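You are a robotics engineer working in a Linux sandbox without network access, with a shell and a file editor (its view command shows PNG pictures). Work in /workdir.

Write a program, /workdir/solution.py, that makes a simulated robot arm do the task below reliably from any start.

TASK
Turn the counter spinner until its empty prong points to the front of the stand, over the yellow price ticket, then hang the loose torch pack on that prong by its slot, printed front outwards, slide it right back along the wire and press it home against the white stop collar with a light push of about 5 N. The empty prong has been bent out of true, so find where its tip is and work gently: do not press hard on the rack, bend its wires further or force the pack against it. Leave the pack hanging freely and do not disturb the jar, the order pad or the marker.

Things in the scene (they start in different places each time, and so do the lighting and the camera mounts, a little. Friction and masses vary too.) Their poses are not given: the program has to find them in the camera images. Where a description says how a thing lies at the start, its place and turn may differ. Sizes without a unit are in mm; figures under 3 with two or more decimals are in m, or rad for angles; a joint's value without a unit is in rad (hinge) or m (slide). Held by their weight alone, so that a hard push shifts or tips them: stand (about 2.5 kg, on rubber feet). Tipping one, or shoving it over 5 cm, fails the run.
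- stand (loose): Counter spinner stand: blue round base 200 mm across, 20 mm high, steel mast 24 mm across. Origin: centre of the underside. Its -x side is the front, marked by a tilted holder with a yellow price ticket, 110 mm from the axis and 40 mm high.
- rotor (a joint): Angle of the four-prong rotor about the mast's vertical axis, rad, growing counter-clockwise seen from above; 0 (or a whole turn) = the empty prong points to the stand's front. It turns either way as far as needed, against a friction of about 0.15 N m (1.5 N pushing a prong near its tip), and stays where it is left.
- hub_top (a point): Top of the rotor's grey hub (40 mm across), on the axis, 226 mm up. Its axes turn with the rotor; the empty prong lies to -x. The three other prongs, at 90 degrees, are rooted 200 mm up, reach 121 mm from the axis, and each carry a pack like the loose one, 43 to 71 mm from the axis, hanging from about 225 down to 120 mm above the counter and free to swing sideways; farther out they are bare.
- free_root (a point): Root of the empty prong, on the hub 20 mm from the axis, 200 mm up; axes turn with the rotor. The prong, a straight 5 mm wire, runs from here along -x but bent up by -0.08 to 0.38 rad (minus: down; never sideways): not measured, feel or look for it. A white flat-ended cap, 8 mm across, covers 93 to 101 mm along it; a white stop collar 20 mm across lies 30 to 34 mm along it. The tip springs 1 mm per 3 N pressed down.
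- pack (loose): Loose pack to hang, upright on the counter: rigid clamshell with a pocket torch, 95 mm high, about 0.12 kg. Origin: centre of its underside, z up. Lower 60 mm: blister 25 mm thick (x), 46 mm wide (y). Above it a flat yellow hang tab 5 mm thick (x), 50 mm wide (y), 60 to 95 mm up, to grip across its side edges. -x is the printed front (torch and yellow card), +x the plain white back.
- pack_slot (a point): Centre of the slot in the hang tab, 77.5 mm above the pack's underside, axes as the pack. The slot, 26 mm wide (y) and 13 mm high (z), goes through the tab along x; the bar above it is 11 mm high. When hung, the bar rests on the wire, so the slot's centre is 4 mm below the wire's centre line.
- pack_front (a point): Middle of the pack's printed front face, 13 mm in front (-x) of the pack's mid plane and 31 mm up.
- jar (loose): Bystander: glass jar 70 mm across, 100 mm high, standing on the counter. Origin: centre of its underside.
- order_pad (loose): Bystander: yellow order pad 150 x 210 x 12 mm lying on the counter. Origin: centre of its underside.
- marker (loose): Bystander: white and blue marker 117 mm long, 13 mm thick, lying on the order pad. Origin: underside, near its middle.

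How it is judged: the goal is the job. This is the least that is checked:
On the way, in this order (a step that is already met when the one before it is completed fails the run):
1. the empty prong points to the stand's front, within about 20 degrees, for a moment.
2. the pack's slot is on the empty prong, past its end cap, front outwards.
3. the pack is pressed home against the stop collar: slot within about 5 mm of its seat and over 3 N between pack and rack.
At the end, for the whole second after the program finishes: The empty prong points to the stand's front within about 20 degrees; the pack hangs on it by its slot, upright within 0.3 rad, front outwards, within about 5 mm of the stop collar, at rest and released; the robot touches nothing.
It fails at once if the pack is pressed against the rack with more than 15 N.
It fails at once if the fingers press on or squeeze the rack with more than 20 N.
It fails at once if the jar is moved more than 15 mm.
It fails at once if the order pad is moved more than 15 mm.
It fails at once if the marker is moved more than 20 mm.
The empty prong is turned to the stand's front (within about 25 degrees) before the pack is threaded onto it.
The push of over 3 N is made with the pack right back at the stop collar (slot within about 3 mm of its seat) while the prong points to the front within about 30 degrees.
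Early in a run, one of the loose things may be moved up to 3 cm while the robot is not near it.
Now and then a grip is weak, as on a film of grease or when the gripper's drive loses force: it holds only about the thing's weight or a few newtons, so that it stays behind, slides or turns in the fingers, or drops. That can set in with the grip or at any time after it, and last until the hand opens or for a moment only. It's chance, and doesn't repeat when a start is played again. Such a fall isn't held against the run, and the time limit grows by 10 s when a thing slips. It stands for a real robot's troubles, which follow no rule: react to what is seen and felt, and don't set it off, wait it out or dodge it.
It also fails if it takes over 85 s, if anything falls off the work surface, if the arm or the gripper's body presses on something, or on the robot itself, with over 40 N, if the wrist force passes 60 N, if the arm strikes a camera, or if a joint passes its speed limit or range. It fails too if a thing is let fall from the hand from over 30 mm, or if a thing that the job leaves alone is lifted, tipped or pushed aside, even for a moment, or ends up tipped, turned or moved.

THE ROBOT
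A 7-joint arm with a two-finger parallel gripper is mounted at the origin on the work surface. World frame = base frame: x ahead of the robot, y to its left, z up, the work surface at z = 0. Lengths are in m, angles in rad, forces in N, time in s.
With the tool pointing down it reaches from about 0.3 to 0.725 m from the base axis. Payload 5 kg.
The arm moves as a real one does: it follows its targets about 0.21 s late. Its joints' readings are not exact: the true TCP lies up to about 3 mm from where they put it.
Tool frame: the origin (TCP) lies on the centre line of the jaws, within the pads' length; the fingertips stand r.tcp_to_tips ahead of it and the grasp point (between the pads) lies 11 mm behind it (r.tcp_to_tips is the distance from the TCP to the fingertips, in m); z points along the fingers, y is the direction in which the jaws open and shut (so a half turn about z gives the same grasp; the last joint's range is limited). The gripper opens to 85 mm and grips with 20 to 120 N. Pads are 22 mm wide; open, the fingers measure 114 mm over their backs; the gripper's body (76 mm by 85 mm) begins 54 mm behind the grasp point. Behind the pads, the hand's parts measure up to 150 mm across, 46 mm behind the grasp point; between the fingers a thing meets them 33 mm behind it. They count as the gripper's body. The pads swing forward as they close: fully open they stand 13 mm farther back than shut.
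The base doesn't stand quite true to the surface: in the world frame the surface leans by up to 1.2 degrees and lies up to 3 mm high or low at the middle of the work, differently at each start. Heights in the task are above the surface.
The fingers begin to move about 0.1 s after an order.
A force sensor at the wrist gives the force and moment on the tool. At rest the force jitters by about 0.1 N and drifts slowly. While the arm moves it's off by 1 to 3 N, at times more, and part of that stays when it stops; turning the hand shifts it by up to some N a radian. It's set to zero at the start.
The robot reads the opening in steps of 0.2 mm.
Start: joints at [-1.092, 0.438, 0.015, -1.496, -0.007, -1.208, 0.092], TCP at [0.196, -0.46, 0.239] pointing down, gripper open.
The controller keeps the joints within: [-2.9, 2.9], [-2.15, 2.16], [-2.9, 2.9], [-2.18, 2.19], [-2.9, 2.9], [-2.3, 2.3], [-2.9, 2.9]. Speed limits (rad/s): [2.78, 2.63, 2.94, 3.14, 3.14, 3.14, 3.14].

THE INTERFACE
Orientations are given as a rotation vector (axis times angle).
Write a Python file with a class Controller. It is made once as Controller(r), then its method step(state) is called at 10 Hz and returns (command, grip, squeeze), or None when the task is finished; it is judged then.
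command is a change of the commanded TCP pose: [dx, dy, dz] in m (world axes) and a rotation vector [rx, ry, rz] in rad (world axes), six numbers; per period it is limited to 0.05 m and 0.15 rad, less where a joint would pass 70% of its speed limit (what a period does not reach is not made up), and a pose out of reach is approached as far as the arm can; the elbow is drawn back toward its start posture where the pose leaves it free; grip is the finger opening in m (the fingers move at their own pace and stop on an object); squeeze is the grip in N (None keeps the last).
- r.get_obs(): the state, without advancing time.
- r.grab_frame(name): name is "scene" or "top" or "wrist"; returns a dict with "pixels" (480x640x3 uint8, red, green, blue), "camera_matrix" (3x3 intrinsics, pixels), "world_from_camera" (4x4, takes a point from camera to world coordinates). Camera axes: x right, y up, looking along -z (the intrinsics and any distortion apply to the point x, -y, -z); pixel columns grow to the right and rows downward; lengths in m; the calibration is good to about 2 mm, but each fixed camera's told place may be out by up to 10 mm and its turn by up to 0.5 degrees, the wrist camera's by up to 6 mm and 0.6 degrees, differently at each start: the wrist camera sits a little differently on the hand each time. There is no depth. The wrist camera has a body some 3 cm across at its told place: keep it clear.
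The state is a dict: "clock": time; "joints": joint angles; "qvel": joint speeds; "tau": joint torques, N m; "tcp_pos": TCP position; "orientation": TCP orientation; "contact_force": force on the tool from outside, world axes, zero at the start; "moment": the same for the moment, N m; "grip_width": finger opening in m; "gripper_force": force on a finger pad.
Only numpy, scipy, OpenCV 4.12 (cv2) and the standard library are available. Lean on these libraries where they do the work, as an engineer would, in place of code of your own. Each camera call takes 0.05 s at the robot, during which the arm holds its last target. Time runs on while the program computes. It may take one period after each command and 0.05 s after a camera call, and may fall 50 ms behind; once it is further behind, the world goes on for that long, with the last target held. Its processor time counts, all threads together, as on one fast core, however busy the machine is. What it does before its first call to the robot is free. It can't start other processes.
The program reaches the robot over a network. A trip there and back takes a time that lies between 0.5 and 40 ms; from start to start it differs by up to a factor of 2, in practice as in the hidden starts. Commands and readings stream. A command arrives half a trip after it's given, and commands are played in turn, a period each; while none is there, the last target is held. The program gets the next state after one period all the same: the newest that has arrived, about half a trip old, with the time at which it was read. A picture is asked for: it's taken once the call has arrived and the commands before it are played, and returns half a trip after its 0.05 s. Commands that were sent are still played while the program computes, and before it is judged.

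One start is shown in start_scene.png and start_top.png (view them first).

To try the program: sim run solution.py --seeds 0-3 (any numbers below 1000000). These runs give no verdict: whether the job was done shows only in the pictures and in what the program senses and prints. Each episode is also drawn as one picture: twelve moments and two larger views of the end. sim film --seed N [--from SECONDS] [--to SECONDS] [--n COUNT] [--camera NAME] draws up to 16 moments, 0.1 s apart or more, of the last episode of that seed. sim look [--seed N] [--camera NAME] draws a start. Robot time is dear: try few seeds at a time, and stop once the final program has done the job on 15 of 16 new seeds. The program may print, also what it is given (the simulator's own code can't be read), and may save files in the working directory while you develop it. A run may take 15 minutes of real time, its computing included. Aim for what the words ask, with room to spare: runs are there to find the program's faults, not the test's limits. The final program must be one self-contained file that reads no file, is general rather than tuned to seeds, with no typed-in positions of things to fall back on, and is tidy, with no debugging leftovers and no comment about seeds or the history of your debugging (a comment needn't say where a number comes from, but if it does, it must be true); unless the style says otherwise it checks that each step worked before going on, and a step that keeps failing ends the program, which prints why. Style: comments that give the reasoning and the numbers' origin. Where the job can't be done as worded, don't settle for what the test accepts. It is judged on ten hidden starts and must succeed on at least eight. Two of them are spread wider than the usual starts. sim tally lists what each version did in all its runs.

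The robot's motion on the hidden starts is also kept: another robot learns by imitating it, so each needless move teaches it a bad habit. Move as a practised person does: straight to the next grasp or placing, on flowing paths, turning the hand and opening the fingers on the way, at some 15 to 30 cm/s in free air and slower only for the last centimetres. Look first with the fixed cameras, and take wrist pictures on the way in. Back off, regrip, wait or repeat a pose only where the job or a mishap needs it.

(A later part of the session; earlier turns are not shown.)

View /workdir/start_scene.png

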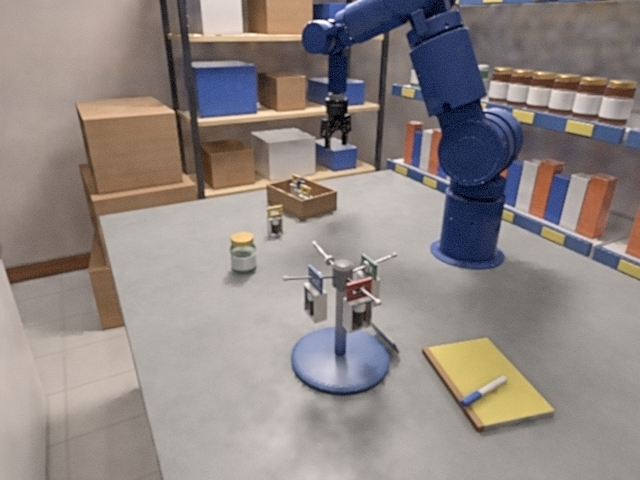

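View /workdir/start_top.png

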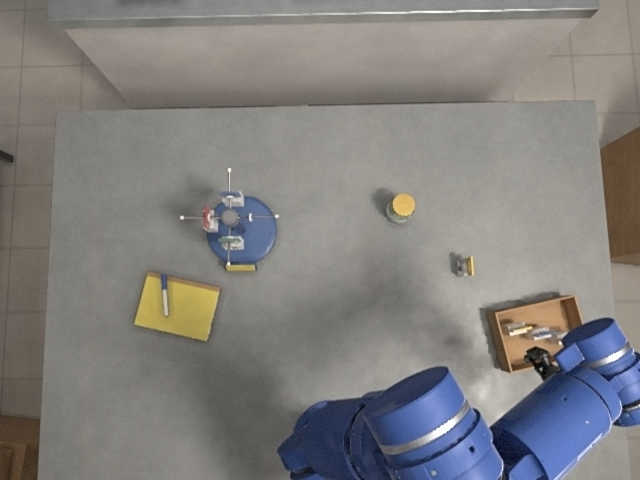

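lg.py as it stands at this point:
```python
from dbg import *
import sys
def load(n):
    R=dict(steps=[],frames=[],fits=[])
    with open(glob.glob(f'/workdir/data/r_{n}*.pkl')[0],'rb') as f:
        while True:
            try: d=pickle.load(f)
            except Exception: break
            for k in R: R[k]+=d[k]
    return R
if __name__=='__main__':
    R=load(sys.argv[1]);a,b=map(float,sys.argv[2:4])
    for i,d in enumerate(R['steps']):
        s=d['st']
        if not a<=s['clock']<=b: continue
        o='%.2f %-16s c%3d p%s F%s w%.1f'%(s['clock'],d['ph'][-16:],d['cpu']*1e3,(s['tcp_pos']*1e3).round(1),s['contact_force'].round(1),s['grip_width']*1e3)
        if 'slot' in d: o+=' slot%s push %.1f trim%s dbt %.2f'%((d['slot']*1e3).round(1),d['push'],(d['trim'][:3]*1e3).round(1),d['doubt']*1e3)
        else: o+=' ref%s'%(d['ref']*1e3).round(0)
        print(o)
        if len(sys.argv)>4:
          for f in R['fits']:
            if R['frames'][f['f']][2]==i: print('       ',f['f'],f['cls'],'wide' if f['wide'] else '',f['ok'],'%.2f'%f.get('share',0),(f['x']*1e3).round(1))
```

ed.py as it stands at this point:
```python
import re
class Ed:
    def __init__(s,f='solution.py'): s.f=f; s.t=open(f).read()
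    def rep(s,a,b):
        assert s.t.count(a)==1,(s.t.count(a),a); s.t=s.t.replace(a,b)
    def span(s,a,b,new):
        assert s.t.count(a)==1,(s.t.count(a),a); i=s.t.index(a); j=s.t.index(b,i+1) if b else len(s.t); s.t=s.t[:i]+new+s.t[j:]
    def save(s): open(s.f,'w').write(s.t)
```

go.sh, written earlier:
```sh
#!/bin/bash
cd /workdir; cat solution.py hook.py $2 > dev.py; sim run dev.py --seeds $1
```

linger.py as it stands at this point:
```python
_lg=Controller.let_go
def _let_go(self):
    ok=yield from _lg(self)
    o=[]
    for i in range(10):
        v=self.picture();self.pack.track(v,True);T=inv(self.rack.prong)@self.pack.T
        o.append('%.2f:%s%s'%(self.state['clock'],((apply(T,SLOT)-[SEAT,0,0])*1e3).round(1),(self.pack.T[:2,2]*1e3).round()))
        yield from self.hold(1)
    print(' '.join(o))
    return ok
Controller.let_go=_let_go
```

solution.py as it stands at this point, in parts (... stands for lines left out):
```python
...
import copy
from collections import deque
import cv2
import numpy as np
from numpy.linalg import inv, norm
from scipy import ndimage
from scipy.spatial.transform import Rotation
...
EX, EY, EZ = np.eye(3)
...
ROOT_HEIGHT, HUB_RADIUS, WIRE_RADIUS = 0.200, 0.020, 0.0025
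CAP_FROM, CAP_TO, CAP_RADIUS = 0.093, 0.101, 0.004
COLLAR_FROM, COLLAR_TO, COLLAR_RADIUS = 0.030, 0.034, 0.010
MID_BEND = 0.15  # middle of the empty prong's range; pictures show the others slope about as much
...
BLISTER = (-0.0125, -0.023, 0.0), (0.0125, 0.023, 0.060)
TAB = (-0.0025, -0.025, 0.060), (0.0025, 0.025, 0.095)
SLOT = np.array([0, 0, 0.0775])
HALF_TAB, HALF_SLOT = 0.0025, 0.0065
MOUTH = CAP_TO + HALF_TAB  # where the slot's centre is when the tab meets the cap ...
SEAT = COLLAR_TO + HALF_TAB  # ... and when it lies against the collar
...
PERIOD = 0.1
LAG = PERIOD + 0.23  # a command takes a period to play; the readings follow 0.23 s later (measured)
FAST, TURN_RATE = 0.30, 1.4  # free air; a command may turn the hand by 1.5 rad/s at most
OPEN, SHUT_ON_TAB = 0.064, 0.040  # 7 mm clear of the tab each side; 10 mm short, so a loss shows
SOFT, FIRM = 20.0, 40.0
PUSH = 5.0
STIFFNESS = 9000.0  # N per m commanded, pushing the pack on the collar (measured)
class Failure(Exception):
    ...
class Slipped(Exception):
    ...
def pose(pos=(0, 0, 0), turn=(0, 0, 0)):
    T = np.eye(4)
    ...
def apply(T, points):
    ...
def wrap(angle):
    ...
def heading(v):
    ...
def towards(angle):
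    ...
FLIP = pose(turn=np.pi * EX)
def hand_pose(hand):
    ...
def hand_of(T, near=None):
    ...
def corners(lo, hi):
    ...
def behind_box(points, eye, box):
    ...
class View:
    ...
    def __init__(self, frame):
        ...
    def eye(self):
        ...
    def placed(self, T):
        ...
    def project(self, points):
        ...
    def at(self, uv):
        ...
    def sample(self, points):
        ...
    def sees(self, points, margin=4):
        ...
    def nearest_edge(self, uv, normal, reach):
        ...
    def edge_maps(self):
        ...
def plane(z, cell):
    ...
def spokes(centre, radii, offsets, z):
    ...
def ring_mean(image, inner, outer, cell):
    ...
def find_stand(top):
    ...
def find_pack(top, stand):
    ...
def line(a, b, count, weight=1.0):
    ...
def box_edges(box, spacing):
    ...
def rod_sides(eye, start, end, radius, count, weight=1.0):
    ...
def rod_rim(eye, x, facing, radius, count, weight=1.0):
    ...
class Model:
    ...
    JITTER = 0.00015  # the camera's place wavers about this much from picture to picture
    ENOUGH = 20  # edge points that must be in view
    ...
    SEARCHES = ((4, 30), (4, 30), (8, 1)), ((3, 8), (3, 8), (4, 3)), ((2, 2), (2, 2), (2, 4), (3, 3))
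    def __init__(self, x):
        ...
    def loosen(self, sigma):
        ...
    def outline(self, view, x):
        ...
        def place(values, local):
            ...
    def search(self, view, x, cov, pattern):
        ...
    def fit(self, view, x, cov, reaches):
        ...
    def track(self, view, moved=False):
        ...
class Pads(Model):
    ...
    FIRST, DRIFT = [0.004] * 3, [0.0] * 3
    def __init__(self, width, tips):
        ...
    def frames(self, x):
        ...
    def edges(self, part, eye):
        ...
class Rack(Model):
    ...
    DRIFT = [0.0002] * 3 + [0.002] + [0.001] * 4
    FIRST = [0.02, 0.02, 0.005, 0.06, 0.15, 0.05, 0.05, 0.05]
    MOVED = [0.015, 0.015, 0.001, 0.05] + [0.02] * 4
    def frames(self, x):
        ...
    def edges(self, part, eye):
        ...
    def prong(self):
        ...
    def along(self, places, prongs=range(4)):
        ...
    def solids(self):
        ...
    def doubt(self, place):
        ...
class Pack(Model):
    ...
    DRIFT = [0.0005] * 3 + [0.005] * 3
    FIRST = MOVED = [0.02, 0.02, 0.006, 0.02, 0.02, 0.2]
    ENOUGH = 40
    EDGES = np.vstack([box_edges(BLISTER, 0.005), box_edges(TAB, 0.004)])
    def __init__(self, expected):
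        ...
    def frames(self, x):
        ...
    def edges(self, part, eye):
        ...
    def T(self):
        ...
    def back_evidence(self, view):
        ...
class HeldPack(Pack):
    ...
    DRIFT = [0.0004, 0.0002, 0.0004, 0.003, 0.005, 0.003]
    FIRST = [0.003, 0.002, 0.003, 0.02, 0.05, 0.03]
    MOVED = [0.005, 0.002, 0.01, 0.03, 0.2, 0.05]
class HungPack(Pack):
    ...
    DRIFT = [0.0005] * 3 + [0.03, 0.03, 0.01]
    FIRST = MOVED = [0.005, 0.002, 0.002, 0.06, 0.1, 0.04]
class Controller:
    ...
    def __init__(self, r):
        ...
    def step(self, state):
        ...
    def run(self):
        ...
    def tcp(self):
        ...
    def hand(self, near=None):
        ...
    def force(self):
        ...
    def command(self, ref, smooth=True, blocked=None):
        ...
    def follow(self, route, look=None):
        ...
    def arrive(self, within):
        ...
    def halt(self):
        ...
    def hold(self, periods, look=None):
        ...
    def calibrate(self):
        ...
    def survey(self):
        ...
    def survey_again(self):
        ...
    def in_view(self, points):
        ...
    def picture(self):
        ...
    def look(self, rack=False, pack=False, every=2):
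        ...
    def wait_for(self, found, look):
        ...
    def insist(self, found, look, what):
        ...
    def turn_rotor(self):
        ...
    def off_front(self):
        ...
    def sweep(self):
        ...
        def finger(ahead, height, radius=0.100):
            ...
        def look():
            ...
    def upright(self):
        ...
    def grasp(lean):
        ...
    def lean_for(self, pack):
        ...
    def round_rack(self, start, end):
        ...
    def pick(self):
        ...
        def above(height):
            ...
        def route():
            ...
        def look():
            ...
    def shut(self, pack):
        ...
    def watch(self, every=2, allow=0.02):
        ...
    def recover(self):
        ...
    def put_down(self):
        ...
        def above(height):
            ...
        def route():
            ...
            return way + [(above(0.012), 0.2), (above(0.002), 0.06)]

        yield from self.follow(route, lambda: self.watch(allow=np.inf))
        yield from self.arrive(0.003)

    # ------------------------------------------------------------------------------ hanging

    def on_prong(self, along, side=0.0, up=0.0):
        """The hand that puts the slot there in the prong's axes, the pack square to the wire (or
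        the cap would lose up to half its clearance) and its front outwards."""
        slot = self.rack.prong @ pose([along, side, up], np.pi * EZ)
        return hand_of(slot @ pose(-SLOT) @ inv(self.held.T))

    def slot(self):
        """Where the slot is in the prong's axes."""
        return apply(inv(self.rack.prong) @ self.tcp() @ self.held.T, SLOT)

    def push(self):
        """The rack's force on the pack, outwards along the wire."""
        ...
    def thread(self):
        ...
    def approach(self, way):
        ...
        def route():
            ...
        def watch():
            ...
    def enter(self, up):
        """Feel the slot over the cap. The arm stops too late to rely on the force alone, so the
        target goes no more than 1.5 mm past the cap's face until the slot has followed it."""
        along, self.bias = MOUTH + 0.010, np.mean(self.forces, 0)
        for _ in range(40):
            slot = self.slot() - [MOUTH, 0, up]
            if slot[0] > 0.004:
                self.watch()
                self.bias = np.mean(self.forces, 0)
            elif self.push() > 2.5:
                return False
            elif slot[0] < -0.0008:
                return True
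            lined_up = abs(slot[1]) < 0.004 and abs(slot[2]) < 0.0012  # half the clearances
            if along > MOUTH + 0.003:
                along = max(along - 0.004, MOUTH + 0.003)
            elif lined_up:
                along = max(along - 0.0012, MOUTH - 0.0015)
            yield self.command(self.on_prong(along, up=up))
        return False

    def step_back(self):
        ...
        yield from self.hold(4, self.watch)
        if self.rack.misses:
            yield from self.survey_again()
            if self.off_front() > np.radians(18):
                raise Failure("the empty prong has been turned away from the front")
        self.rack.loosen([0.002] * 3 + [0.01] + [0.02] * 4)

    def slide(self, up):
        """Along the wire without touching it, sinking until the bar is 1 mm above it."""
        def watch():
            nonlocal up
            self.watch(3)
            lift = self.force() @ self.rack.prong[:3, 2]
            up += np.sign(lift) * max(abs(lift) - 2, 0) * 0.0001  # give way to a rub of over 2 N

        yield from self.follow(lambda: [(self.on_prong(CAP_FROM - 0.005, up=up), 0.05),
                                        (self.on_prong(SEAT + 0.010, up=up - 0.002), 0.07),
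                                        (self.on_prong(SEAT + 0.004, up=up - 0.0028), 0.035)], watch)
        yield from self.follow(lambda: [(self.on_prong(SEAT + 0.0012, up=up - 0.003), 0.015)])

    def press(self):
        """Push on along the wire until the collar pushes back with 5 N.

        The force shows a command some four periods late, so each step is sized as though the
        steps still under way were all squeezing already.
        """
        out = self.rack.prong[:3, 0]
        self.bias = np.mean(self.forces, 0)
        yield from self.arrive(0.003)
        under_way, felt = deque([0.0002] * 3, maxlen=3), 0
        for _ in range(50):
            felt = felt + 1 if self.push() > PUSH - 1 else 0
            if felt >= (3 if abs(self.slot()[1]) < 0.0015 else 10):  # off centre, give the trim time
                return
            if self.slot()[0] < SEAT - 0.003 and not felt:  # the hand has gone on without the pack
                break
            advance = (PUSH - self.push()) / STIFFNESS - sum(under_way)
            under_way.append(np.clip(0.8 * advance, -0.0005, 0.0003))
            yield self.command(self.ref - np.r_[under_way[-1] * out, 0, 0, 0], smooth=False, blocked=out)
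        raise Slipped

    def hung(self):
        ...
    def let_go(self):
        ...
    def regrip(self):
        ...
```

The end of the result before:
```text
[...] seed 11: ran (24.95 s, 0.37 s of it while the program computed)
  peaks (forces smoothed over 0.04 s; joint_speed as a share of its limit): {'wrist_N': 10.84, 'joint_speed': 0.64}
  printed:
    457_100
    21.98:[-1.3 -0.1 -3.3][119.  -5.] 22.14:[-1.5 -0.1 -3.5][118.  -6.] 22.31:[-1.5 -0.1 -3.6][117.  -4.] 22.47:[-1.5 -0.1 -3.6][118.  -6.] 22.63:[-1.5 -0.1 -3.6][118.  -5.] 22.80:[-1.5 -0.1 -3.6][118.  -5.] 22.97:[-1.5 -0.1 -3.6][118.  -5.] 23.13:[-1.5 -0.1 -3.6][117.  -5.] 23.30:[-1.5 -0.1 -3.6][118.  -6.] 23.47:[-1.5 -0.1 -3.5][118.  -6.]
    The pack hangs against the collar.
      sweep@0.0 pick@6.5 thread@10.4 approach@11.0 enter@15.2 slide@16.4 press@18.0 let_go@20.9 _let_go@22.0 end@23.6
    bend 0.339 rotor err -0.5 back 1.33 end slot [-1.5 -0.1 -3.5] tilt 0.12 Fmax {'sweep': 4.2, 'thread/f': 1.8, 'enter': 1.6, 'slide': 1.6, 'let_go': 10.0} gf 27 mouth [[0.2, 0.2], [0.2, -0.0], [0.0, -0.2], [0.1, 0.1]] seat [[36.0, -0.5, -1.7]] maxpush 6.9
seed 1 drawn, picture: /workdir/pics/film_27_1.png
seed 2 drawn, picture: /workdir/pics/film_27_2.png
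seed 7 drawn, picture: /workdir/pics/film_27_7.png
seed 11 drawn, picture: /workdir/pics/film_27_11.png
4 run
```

```bash
cd /workdir; export OPENBLAS_NUM_THREADS=1; python3 lg.py 457 17.9 21.4 | cut -c1-150;python3 lg.py 580 17.1 20 | cut -c1-150; python3 - <<'E'
from lg import *
import solution as S
for n in('457','580','475','670'):
    R=load(n);F=[f for f in R['fits'] if f['cls']=='Pack' and f['ok']][-1];m=S.Pack(F['exp']);m.x=F['x'];up=m.T[:2,2]
    a=np.arctan2(-.459,.196);print(n,'counter normal',up,'tangential',up@[-np.sin(a),np.cos(a)],'tau',np.mean([d['st']['tau'] for d in R['steps'][:2]],0)[:3],[round(d['st']['gripper_force']) for d in R['steps'] if 'held' in d][:12])
print([round(d['obs']['tau'][0],2) for d in D])
t=np.array([22.30,22.47,22.63,22.80,22.97,23.12,23.28,23.44,23.60,23.76]);y=np.array([98,-23,73,62,-15,92,39,-3,92,29])
print(min((np.linalg.lstsq(np.c_[t*0+1,np.cos(w*t),np.sin(w*t)],y,rcond=None)[1][0],w,list(np.linalg.lstsq(np.c_[t*0+1,np.cos(w*t),np.sin(w*t)],y,rcond=None)[0])) for w in np.arange(8,18,.05)))
E
```

```text
17.92 ead/slide/follow c  6 p[403.3 100.1 197.7] F[ 0.1 -0.  -0.8] w49.5 slot[50.   0.1 -1.9] push 0.4 trim[-0.2  0.4 -0.4] dbt 0.44
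18.02 press/arrive     c  6 p[407.2  99.4 196.2] F[ 0.6 -0.4 -1.5] w49.5 slot[45.8 -0.1 -2.1] push -0.2 trim[-0.2  0.4 -0.5] dbt 0.44
18.12 press/arrive     c  2 p[409.9  98.9 194.7] F[ 0.3 -0.3 -1.4] w49.5 slot[42.7 -0.1 -2.6] push 0.1 trim[-0.2  0.3 -0.4] dbt 0.44
18.22 press            c  8 p[411.6  98.4 193.6] F[ 0.3 -0.  -1.6] w49.5 slot[40.7 -0.  -3. ] push 0.0 trim[-0.1  0.4 -0.3] dbt 0.44
18.32 press            c  7 p[412.7  98.  193.2] F[ 0.4 -0.2 -1.2] w49.5 slot[39.4  0.1 -3. ] push 0.0 trim[-0.1  0.4 -0.4] dbt 0.44
18.42 press            c  7 p[413.4  97.9 193.2] F[ 0.4 -0.3 -1.2] w49.5 slot[38.6  0.  -2.8] push 0.0 trim[-0.2  0.4 -0.5] dbt 0.44
18.52 press            c  7 p[413.9  97.9 193.1] F[ 0.4 -0.1 -1.2] w49.5 slot[38.2 -0.1 -2.7] push 0.1 trim[-0.2  0.4 -0.5] dbt 0.44
18.62 press            c  7 p[414.2  97.9 193. ] F[ 0.3  0.  -1.3] w49.5 slot[37.9 -0.1 -2.7] push 0.1 trim[-0.2  0.3 -0.6] dbt 0.44
18.72 press            c  5 p[414.5  97.8 192.9] F[ 0.5  0.1 -1.2] w49.5 slot[37.6 -0.1 -2.8] push -0.0 trim[-0.2  0.3 -0.6] dbt 0.44
18.82 press            c  9 p[414.7  97.8 192.7] F[ 0.4  0.1 -1. ] w49.5 slot[37.3 -0.1 -2.8] push 0.2 trim[-0.2  0.3 -0.7] dbt 0.44
18.92 press            c  3 p[415.   97.7 192.6] F[ 0.5  0.1 -1. ] w49.5 slot[37.  -0.1 -2.8] push 0.1 trim[-0.3  0.3 -0.7] dbt 0.44
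19.02 press            c  6 p[415.2  97.7 192.5] F[ 0.4  0.1 -1.2] w49.5 slot[36.7 -0.2 -2.8] push 0.2 trim[-0.3  0.2 -0.7] dbt 0.44
19.12 press            c  5 p[415.5  97.7 192.4] F[ 0.3  0.1 -1.1] w49.5 slot[36.5 -0.2 -2.8] push 0.2 trim[-0.3  0.2 -0.8] dbt 0.44
19.22 press            c  7 p[415.7  97.7 192.4] F[ 0.1  0.1 -1. ] w49.5 slot[36.3 -0.2 -2.8] push 0.5 trim[-0.3  0.1 -0.8] dbt 0.44
19.32 press            c  5 p[415.8  97.7 192.3] F[-3.   0.2  1. ] w49.2 slot[36.1 -0.3 -2.8] push 4.0 trim[-0.4  0.1 -0.8] dbt 0.44
19.42 press            c  7 p[415.9  97.7 192.1] F[-4.2  1.2  1.9] w49.2 slot[36.  -0.3 -3. ] push 5.6 trim[-0.4  0.  -0.8] dbt 0.44
19.52 press            c  7 p[415.4  97.5 191.8] F[1.1 0.6 2.1] w49.2 slot[36.3  0.1 -3.5] push 0.7 trim[-0.3  0.1 -0.6] dbt 0.44
19.62 press            c  7 p[414.9  97.2 191.5] F[3.5 0.4 4.8] w49.2 slot[36.5  0.4 -3.9] push -0.7 trim[-0.2  0.2 -0.4] dbt 0.44
19.72 press            c  6 p[414.6  97.  191.2] F[4.5 0.4 7.2] w49.2 slot[36.7  0.6 -4.2] push -0.8 trim[-0.   0.4 -0.1] dbt 0.44
19.82 press            c  6 p[414.6  97.  191.1] F[3.5 0.3 8.4] w49.2 slot[36.6  0.7 -4.3] push 0.6 trim[0.1 0.5 0.1] dbt 0.44
19.92 press            c  7 p[414.7  97.  191. ] F[2.9 0.2 9.7] w49.2 slot[36.5  0.6 -4.4] push 1.5 trim[0.2 0.6 0.4] dbt 0.44
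20.02 press            c  5 p[414.6  97.1 190.9] F[ 3.6  0.1 10.7] w49.2 slot[36.6  0.6 -4.5] push 1.1 trim[0.3 0.7 0.7] dbt 0.44
20.12 press            c  3 p[414.6  97.  191.2] F[ 4.6 -0.   6.6] w49.2 slot[36.7  0.6 -4.2] push -1.1 trim[0.4 0.8 0.9] dbt 0.44
20.22 press            c  6 p[414.6  97.  191.6] F[ 3.6 -0.2  3.8] w49.2 slot[36.8  0.6 -3.9] push -1.2 trim[0.5 0.9 1. ] dbt 0.44
20.32 press            c  6 p[414.5  97.1 191.9] F[ 2.2 -0.5  1.4] w49.2 slot[37.   0.6 -3.6] push -0.8 trim[0.5 1.  1.1] dbt 0.44
20.42 press            c  7 p[415.3  97.4 192.3] F[ 0.7 -0.3 -1.4] w49.2 slot[36.5  0.1 -3. ] push -0.3 trim[0.5 0.9 1. ] dbt 0.44
20.52 press            c  7 p[415.9  97.7 192.9] F[ 0.2 -0.1 -1.2] w49.2 slot[36.3 -0.3 -2.3] push 0.3 trim[0.4 0.8 0.8] dbt 0.44
20.62 press            c  5 p[416.2  97.8 193.4] F[-1.5  0.1 -0.9] w49.2 slot[36.2 -0.5 -1.7] push 2.0 trim[0.2 0.7 0.4] dbt 0.44
20.72 press            c  5 p[416.3  97.8 193.4] F[-3.6  0.5 -0.4] w49.2 slot[36.1 -0.5 -1.6] push 4.2 trim[0.1 0.7 0.1] dbt 0.44
20.82 press            c  7 p[416.4  97.8 193.3] F[-5.9  0.8  1.1] w49.2 slot[36.  -0.5 -1.7] push 6.9 trim[ 0.   0.6 -0.1] dbt 0.44
20.92 _let_go/let_go   c  8 p[416.5  97.9 193.3] F[-7.8  0.7  2.3] w49.2 ref[ 416.   97.  192. -214.  391.   14.]
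21.02 _let_go/let_go   c  1 p[416.6  97.9 193.3] F[-9.3  0.6  3.6] w49.2 ref[ 416.   97.  192. -214.  391.   14.]
21.12 go/let_go/follow c  2 p[416.9  97.5 193.2] F[0.7 0.2 0.3] w59.7 ref[ 416.   97.  207. -214.  391.   14.]
21.22 go/let_go/follow c  2 p[417.   97.4 193.2] F[0.4 0.2 0.1] w64.0 ref[ 416.   97.  222. -214.  391.   14.]
21.32 go/let_go/follow c  2 p[417.1  97.4 193.1] F[0.4 0.  0.1] w64.0 ref[ 416.   97.  237. -214.  391.   14.]
17.17 press/arrive     c  2 p[507.6 164.6 201.8] F[-0.2 -0.2 -0.7] w49.2 slot[46.  -0.2 -2. ] push 0.1 trim[-0.1  0.4 -0.5] dbt 0.39
17.27 press/arrive     c  1 p[510.4 164.3 200.2] F[-0.   0.  -1.1] w49.2 slot[42.8 -0.2 -2.6] push -0.2 trim[-0.1  0.3 -0.4] dbt 0.39
17.37 press/arrive     c  1 p[512.2 163.9 199.2] F[-0.2  0.2 -0.8] w49.2 slot[40.7 -0.1 -3. ] push 0.1 trim[ 0.   0.3 -0.3] dbt 0.39
17.47 press            c  4 p[513.5 163.7 198.9] F[-0.2 -0.  -1.3] w49.2 slot[39.4  0.  -2.9] push -0.1 trim[ 0.   0.3 -0.4] dbt 0.39
17.57 press            c  3 p[514.4 163.6 198.8] F[-0.2  0.3 -1.1] w49.2 slot[38.5  0.1 -2.7] push -0.0 trim[-0.   0.4 -0.5] dbt 0.39
17.67 press            c  3 p[514.8 163.6 198.7] F[-0.2  0.3 -1. ] w49.2 slot[38.1 -0.  -2.7] push 0.0 trim[-0.   0.3 -0.6] dbt 0.39
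17.77 press            c  3 p[515.  163.6 198.6] F[-0.3  0.3 -1.1] w49.2 slot[37.9 -0.  -2.7] push 0.0 trim[-0.1  0.3 -0.6] dbt 0.39
17.87 press            c  4 p[515.2 163.5 198.4] F[-0.3  0.3 -1.3] w49.2 slot[37.6  0.  -2.8] push 0.0 trim[-0.1  0.3 -0.6] dbt 0.39
17.97 press            c  3 p[515.4 163.5 198.3] F[-0.2  0.3 -1. ] w49.2 slot[37.4  0.  -2.9] push 0.0 trim[-0.1  0.3 -0.6] dbt 0.39
18.07 press            c  3 p[515.5 163.4 198.1] F[-0.3  0.3 -0.4] w49.2 slot[37.2  0.  -3. ] push 0.3 trim[-0.1  0.4 -0.6] dbt 0.39
18.17 press            c  3 p[515.6 163.4 198.1] F[-0.3  0.3 -0.4] w49.2 slot[37.1  0.  -3. ] push 0.3 trim[-0.1  0.4 -0.6] dbt 0.39
18.27 press            c  3 p[515.8 163.5 198. ] F[-0.4  0.1 -0.4] w49.2 slot[37. -0. -3.] push 0.3 trim[-0.1  0.3 -0.6] dbt 0.39
18.37 press            c  3 p[515.9 163.5 198. ] F[-0.4  0.2 -0.5] w49.2 slot[36.9 -0.  -3. ] push 0.4 trim[-0.1  0.3 -0.6] dbt 0.39
18.47 press            c  3 p[516.  163.4 198. ] F[-0.4  0.2 -0.6] w49.2 slot[36.7 -0.  -3. ] push 0.4 trim[-0.1  0.3 -0.7] dbt 0.39
18.57 press            c  3 p[516.1 163.4 198. ] F[-0.4  0.2 -0.7] w49.2 slot[36.6 -0.  -2.9] push 0.3 trim[-0.1  0.3 -0.7] dbt 0.39
18.67 press            c  3 p[516.2 163.4 197.9] F[-0.4  0.1 -0.8] w49.2 slot[36.5  0.  -2.9] push 0.2 trim[-0.1  0.3 -0.7] dbt 0.39
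18.77 press            c  3 p[516.2 163.4 197.9] F[-0.4  0.1 -0.9] w49.2 slot[36.4  0.  -2.9] push 0.2 trim[-0.1  0.3 -0.7] dbt 0.39
18.87 press            c  3 p[516.3 163.4 197.9] F[-0.8  0.3 -0.6] w49.2 slot[36.4 -0.  -2.9] push 0.7 trim[-0.1  0.3 -0.7] dbt 0.39
18.97 press            c  3 p[516.2 163.3 197.5] F[-1.4  0.3  3. ] w49.2 slot[36.4  0.1 -3.3] push 2.4 trim[-0.   0.4 -0.6] dbt 0.39
19.07 press            c  4 p[516.1 163.4 197.3] F[-2.1  0.6  5.4] w49.2 slot[36.4  0.  -3.6] push 3.8 trim[ 0.   0.4 -0.4] dbt 0.39
19.17 press            c  4 p[516.1 163.3 197.3] F[-2.9  0.6  5.7] w49.2 slot[36.3  0.1 -3.6] push 4.7 trim[ 0.1  0.4 -0.3] dbt 0.39
19.27 press            c  3 p[516.2 163.4 197.3] F[-3.9  0.4  6.3] w49.2 slot[36.3  0.  -3.5] push 5.8 trim[ 0.1  0.4 -0.2] dbt 0.39
19.37 _let_go/let_go   c  4 p[516.2 163.4 197.3] F[-4.8  0.4  6.7] w49.2 ref[ 517.  163.  198. -117.  331.   -3.]
19.47 _let_go/let_go   c  1 p[516.3 163.4 197.3] F[-5.8  0.2  7.1] w49.2 ref[ 517.  163.  198. -117.  331.   -3.]
19.57 go/let_go/follow c  1 p[516.5 163.2 197.2] F[-0.4  0.1 -0.3] w59.7 ref[ 517.  163.  213. -117.  331.   -3.]
19.67 go/let_go/follow c  3 p[516.6 163.1 197.2] F[-0.5  0.2 -0.3] w64.0 ref[ 517.  163.  228. -117.  331.   -3.]
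19.77 go/let_go/follow c  1 p[516.6 163.2 197.2] F[-0.5  0.1 -0.3] w64.0 ref[ 517.  163.  243. -117.  331.   -3.]
19.87 go/let_go/follow c  1 p[515.3 163.  198.9] F[-0.3  0.5 -0.8] w64.0 ref[ 517.  163.  258. -117.  331.   -3.]
19.97 go/let_go/arrive c  3 p[515.4 163.1 206.8] F[-0.5  0.3 -0.7] w64.0 ref[ 517.  163.  258. -117.  331.   -3.]
457 counter normal [-0.0216 -0.0006] tangential -0.020071147550807956 tau [  3.967  -81.8597  -3.5136] [21, 45, 29, 27, 27, 27, 27, 27, 27, 27, 27, 27]
580 counter normal [-0.0089 -0.0153] tangential -0.01419595870851441 tau [  3.456  -57.14    -3.4648] [21, 45, 45, 45, 45, 45, 45, 45, 45, 45, 45, 45]
475 counter normal [-0.0007 -0.0222] tangential -0.009340741566954448 tau [  4.9973 -59.1182  -3.3673] [21, 45, 45, 45, 45, 45, 45, 45, 45, 45, 45, 45]
670 counter normal [ 0.0099 -0.0035] tangential 0.007773360966505577 tau [  6.7283 -58.2658  -2.7134] [22, 45, 45, 45, 45, 45, 45, 45, 45, 45, 45, 45]
[np.float64(0.7), np.float64(-0.66), np.float64(-0.98), np.float64(-0.4), np.float64(-0.64), np.float64(0.61), np.float64(-0.99), np.float64(0.43), np.float64(0.35), np.float64(0.82), np.float64(0.25), np.float64(-0.03)]
(np.float64(214.42573770325134), np.float64(13.750000000000082), [np.float64(42.3503461664983), np.float64(-19.478024864361622), np.float64(-58.1305709771829)])
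```

```bash
cd /workdir; export OPENBLAS_NUM_THREADS=1; cat > p5.py <<'E'
from ed import *
e=Ed()
e.span("    def on_prong(self","    def slot(self",'''    def skew(self):
        """How far the pack is held out of square with the wire, towards upright.

        Square is best for the cap's clearance and for lying flat on the collar, but a pack let go
        off its hanging tilt swings on for many seconds. Filmed, it hangs 0.04 rad out at the foot,
        on the bar's front edge. Beyond a skew of 0.2 rad the collar's rim stops the swing at once,
        so on steeper wires it can be held squarer again. (Up is square to the counter, as the
        standing pack showed it; that is as noisy as it is large, so half of it is believed.)
        """
        bend = self.rack.x[4] + 0.5 * self.home[:3, 2] @ towards(self.rack.x[3])
        return np.interp(bend, [-0.1, -0.04, 0.04, 0.235, 0.38], [-0.06, 0, 0, 0.195, 0.05])

    def on_prong(self, along, side=0.0, up=0.0):
        """The hand that puts the slot there in the prong's axes, the pack's front outwards."""
        slot = self.rack.prong @ pose([along, side, up], self.skew() * EY) @ pose(turn=np.pi * EZ)
        return hand_of(slot @ pose(-SLOT) @ inv(self.held.T))

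''')
e.rep('''        for _ in range(40):
            slot = self.slot() - [MOUTH, 0, up]
''','''        for _ in range(40):
            past = CAP_RADIUS * abs(self.skew())  # a skewed tab's far edge meets the cap this much later
            slot = self.slot() - [MOUTH, 0, up]
''')
e.rep("slot[0] < -0.0008:","slot[0] < -0.0008 - past:");e.rep("MOUTH - 0.0015)","MOUTH - 0.0015 - past)")
e.rep("0.0012  # half the clearances","0.0012  # well inside the clearance")
e.span('    def slide(self','    def press','''    def slide(self, up):
        """Along the wire without touching it, sinking until the bar is 1.6 mm above it: the hand
        strays by about a millimetre as the push builds up, and the wire is stiff near its root."""
        def watch():
            nonlocal up
            self.watch(3)
            up += self.give_way()

        skew = abs(self.skew())
        low = WIRE_RADIUS - HALF_SLOT * np.cos(skew) + HALF_TAB * np.sin(skew) + 0.0016
        touch = SEAT + (COLLAR_RADIUS + low) * np.tan(skew)  # skewed, the tab meets the collar's rim
        yield from self.follow(lambda: [(self.on_prong(CAP_FROM - 0.005, up=up), 0.05),
                                        (self.on_prong(touch + 0.010, up=up + 0.8 * low), 0.07),
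                                        (self.on_prong(touch + 0.004, up=up + low), 0.035)], watch)
        yield from self.follow(lambda: [(self.on_prong(touch + 0.001, up=up + low), 0.015)])

    def give_way(self):
        """The step up or down that eases a rub of over 2 N on the wire, a third of it each period."""
        lift = self.force() @ self.rack.prong[:3, 2]
        return np.sign(lift) * max(abs(lift) - 2, 0) / STIFFNESS / 3

''')
e.span("        The force shows a command","    def hung",'''        The force shows a command some three periods late, so each step is sized as though the
        steps still under way were all squeezing already. It does not draw back for a small
        overshoot: the joints reverse unevenly, which would dip the pack onto the wire.
        """
        out, _, up = self.rack.prong[:3, :3].T
        self.bias = np.mean(self.forces, 0)
        yield from self.arrive(0.003)
        under_way, felt = deque([0.0002] * 3, maxlen=3), 0
        for _ in range(50):
            felt = felt + 1 if self.push() > PUSH - 1 else 0
            if felt >= (2 if abs(self.slot()[1]) < 0.0015 else 8):  # off centre, give the trim time
                return
            if self.slot()[0] < SEAT - 0.003 and not felt:  # the hand has gone on without the pack
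                break
            advance = (PUSH - self.push()) / STIFFNESS - sum(under_way)
            under_way.append(np.clip(advance, -0.0002 * (self.push() > 8), 0.00018))
            step = self.give_way() * up - under_way[-1] * out
            yield self.command(self.ref + np.r_[step, 0, 0, 0], smooth=False, blocked=out)
        raise Slipped

''')
e.save()
E
python3 p5.py; sed -i "s/for i in range(10)/for i in range(5)/; s/o.append.*/o.append('%s'%(self.pack.T[:2,2]*1e3).round())/" linger.py; rm data/r_*; ./go.sh 1,0,3,4,5,6,8,9 linger.py | grep -v picture
```

```text
seed 1: ran (24.39 s, 0.25 s of it while the program computed)
  peaks (forces smoothed over 0.04 s; joint_speed as a share of its limit): {'wrist_N': 5.32, 'joint_speed': 0.31}
  printed:
    670_181
    [39. 14.] [41.  5.] [40. 10.] [39. 12.] [39. 10.]
    The pack hangs against the collar.
      sweep@0.0 pick@7.3 thread@11.5 approach@11.9 enter@16.4 slide@17.6 press@19.2 let_go@21.2 _let_go@22.2 end@23.1
    bend 0.130 rotor err -0.9 back 1.01 end slot [ 1.  -0.7 -4. ] tilt 0.04 Fmax {'sweep': 3.8, 'thread/f': 2.1, 'enter': 2.2, 'slide': 2.0, 'let_go': 4.8} gf 45 mouth [[0.5, 0.2], [-0.1, -0.1], [-0.3, -0.0]] seat [[36.8, 0.0, -2.2]] maxpush 4.3
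seed 0: ran (21.47 s, 0.13 s of it while the program computed)
  peaks (forces smoothed over 0.04 s; joint_speed as a share of its limit): {'wrist_N': 7.5, 'joint_speed': 0.5}
  printed:
    616_130
    [121. -32.] [120. -33.] [121. -33.] [121. -33.] [121. -33.]
    The pack hangs against the collar.
      sweep@0.0 pick@6.6 thread@9.9 approach@10.3 enter@14.2 slide@15.4 press@17.1 let_go@18.3 _let_go@19.3 end@20.2
    bend 0.343 rotor err 0.6 back -2.40 end slot [-1.3 -1.6 -3.5] tilt 0.13 Fmax {'sweep': 5.3, 'thread/f': 2.6, 'enter': 1.8, 'slide': 2.1, 'let_go': 8.8} gf 45 mouth [[0.2, -0.1], [0.1, -0.1], [-0.0, -0.1]] seat [[37.3, -0.2, -1.8]] maxpush 4.8
seed 3: ran (34.17 s, 0.65 s of it while the program computed)
  peaks (forces smoothed over 0.04 s; joint_speed as a share of its limit): {'wrist_N': 14.92, 'joint_speed': 0.41}
  printed:
    610_043
    The empty prong is not at the front yet: looking again.
    [16.  7.] [10. -3.] [  9. -15.] [7. 5.] [ 9. -5.]
    The pack hangs against the collar.
      sweep@0.0 survey_again@7.4 sweep@10.3 pick@15.5 thread@21.1 approach@21.6 enter@26.5 slide@27.7 press@29.2 let_go@30.9 _let_go@32.0 end@32.9
    bend 0.102 rotor err 0.1 back 1.71 end slot [ 0.8 -1.1 -4.2] tilt 0.01 Fmax {'sweep': 4.7, 'thread/f': 14.9, 'enter': 1.8, 'slide': 1.7, 'let_go': 4.3} gf 41 mouth [[0.9, 0.2], [-0.1, 0.0], [-0.4, -0.2]] seat [[37.5, -0.3, -2.2]] maxpush 4.1
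seed 4: ran (21.92 s, 0.28 s of it while the program computed)
  peaks (forces smoothed over 0.04 s; joint_speed as a share of its limit): {'wrist_N': 10.41, 'joint_speed': 0.2}
  printed:
    514_121
    [ 32. -13.] [ 33. -21.] [ 31. -33.] [ 34. -18.] [ 33. -22.]
    The pack hangs against the collar.
      sweep@0.0 pick@7.4 thread@10.4 approach@10.8 enter@14.3 slide@15.4 press@17.0 let_go@18.7 _let_go@19.8 end@20.6
    bend 0.099 rotor err -0.2 back -1.10 end slot [ 1.5  0.5 -3.8] tilt 0.04 Fmax {'sweep': 4.6, 'thread/f': 1.6, 'enter': 1.4, 'slide': 1.9, 'let_go': 6.5} gf 45 mouth [[1.1, 0.2], [1.0, -0.1], [0.9, -0.1]] seat [[37.2, 1.0, -2.3]] maxpush 5.9
seed 5: ran (23.81 s, 0.11 s of it while the program computed)
  peaks (forces smoothed over 0.04 s; joint_speed as a share of its limit): {'wrist_N': 9.96, 'joint_speed': 0.3}
  printed:
    463_196
    [25. -2.] [ 19. -63.] [ 15. -78.] [25. -8.] [ 19. -57.]
    The pack hangs against the collar.
      sweep@0.0 pick@6.1 thread@10.9 approach@11.5 enter@16.0 slide@17.6 press@19.3 let_go@20.6 _let_go@21.7 end@22.5
    bend 0.100 rotor err -2.2 back 1.21 end slot [ 1.3  0.7 -4.2] tilt 0.06 Fmax {'sweep': 4.8, 'thread/f': 2.6, 'enter': 1.3, 'slide': 1.5, 'let_go': 8.0} gf 45 mouth [[2.2, 0.3], [-0.1, 0.0], [-0.9, -0.2], [-0.5, -0.1], [-0.3, 0.0]] seat [[36.7, 2.1, -2.3]] maxpush 10.1
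seed 6: ran (40.78 s, 1.97 s of it while the program computed)
  peaks (forces smoothed over 0.04 s; joint_speed as a share of its limit): {'wrist_N': 5.31, 'joint_speed': 0.37}
  printed:
    559_109
    The empty prong is not at the front yet: looking again.
    The empty prong is not at the front yet: looking again.
    [42. -1.] [51. -9.] [ 47. -15.] [45. -1.] [47. -9.]
    The pack hangs against the collar.
      sweep@0.0 survey_again@7.7 sweep@10.3 survey_again@15.7 sweep@18.4 pick@23.8 thread@28.0 approach@28.4 enter@32.6 slide@33.7 press@35.3 let_go@37.6 _let_go@38.6 end@39.5
    bend 0.227 rotor err -0.7 back 1.00 end slot [ 1.4 -0.7 -4.1] tilt 0.05 Fmax {'sweep': 5.8, 'thread/f': 1.6, 'enter': 1.7, 'slide': 1.8, 'let_go': 5.7} gf 45 mouth [[0.2, -0.0], [0.5, 0.4]] seat [[38.3, -0.0, -1.9]] maxpush 4.2
seed 8: ran (22.17 s, 0.18 s of it while the program computed)
  peaks (forces smoothed over 0.04 s; joint_speed as a share of its limit): {'wrist_N': 7.37, 'joint_speed': 0.26}
  printed:
    556_187
    [35. -2.] [35. -3.] [34. -4.] [34. -4.] [34. -4.]
    The pack hangs against the collar.
      sweep@0.0 pick@6.5 thread@10.2 approach@10.6 enter@14.3 slide@15.5 press@17.1 let_go@19.0 _let_go@20.0 end@20.9
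    bend 0.106 rotor err -0.6 back -1.48 end slot [ 1.   0.2 -3.7] tilt 0.03 Fmax {'sweep': 4.6, 'thread/f': 8.7, 'enter': 1.9, 'slide': 1.9, 'let_go': 3.3} gf 44 mouth [[0.5, 0.3], [0.1, 0.2], [-0.2, -0.1]] seat [[37.1, 0.1, -2.4]] maxpush 4.2
seed 9: ran (23.18 s, 0.22 s of it while the program computed)
  peaks (forces smoothed over 0.04 s; joint_speed as a share of its limit): {'wrist_N': 8.28, 'joint_speed': 0.23}
  printed:
    586_157
    [115.  18.] [115.  18.] [114.  18.] [116.  18.] [116.  19.]
    The pack hangs against the collar.
      sweep@0.0 pick@7.1 thread@10.5 approach@10.9 enter@14.9 slide@16.5 press@18.1 let_go@20.0 _let_go@21.0 end@21.9
    bend 0.349 rotor err -0.1 back -1.43 end slot [-1.8 -0.1 -4. ] tilt 0.12 Fmax {'sweep': 4.3, 'thread/f': 7.7, 'enter': 2.0, 'slide': 2.2, 'let_go': 4.6} gf 42 mouth [[2.2, -2.1], [1.8, -0.2], [1.4, 1.1]] seat [[37.3, 0.0, -2.2]] maxpush 4.1
8 run
```

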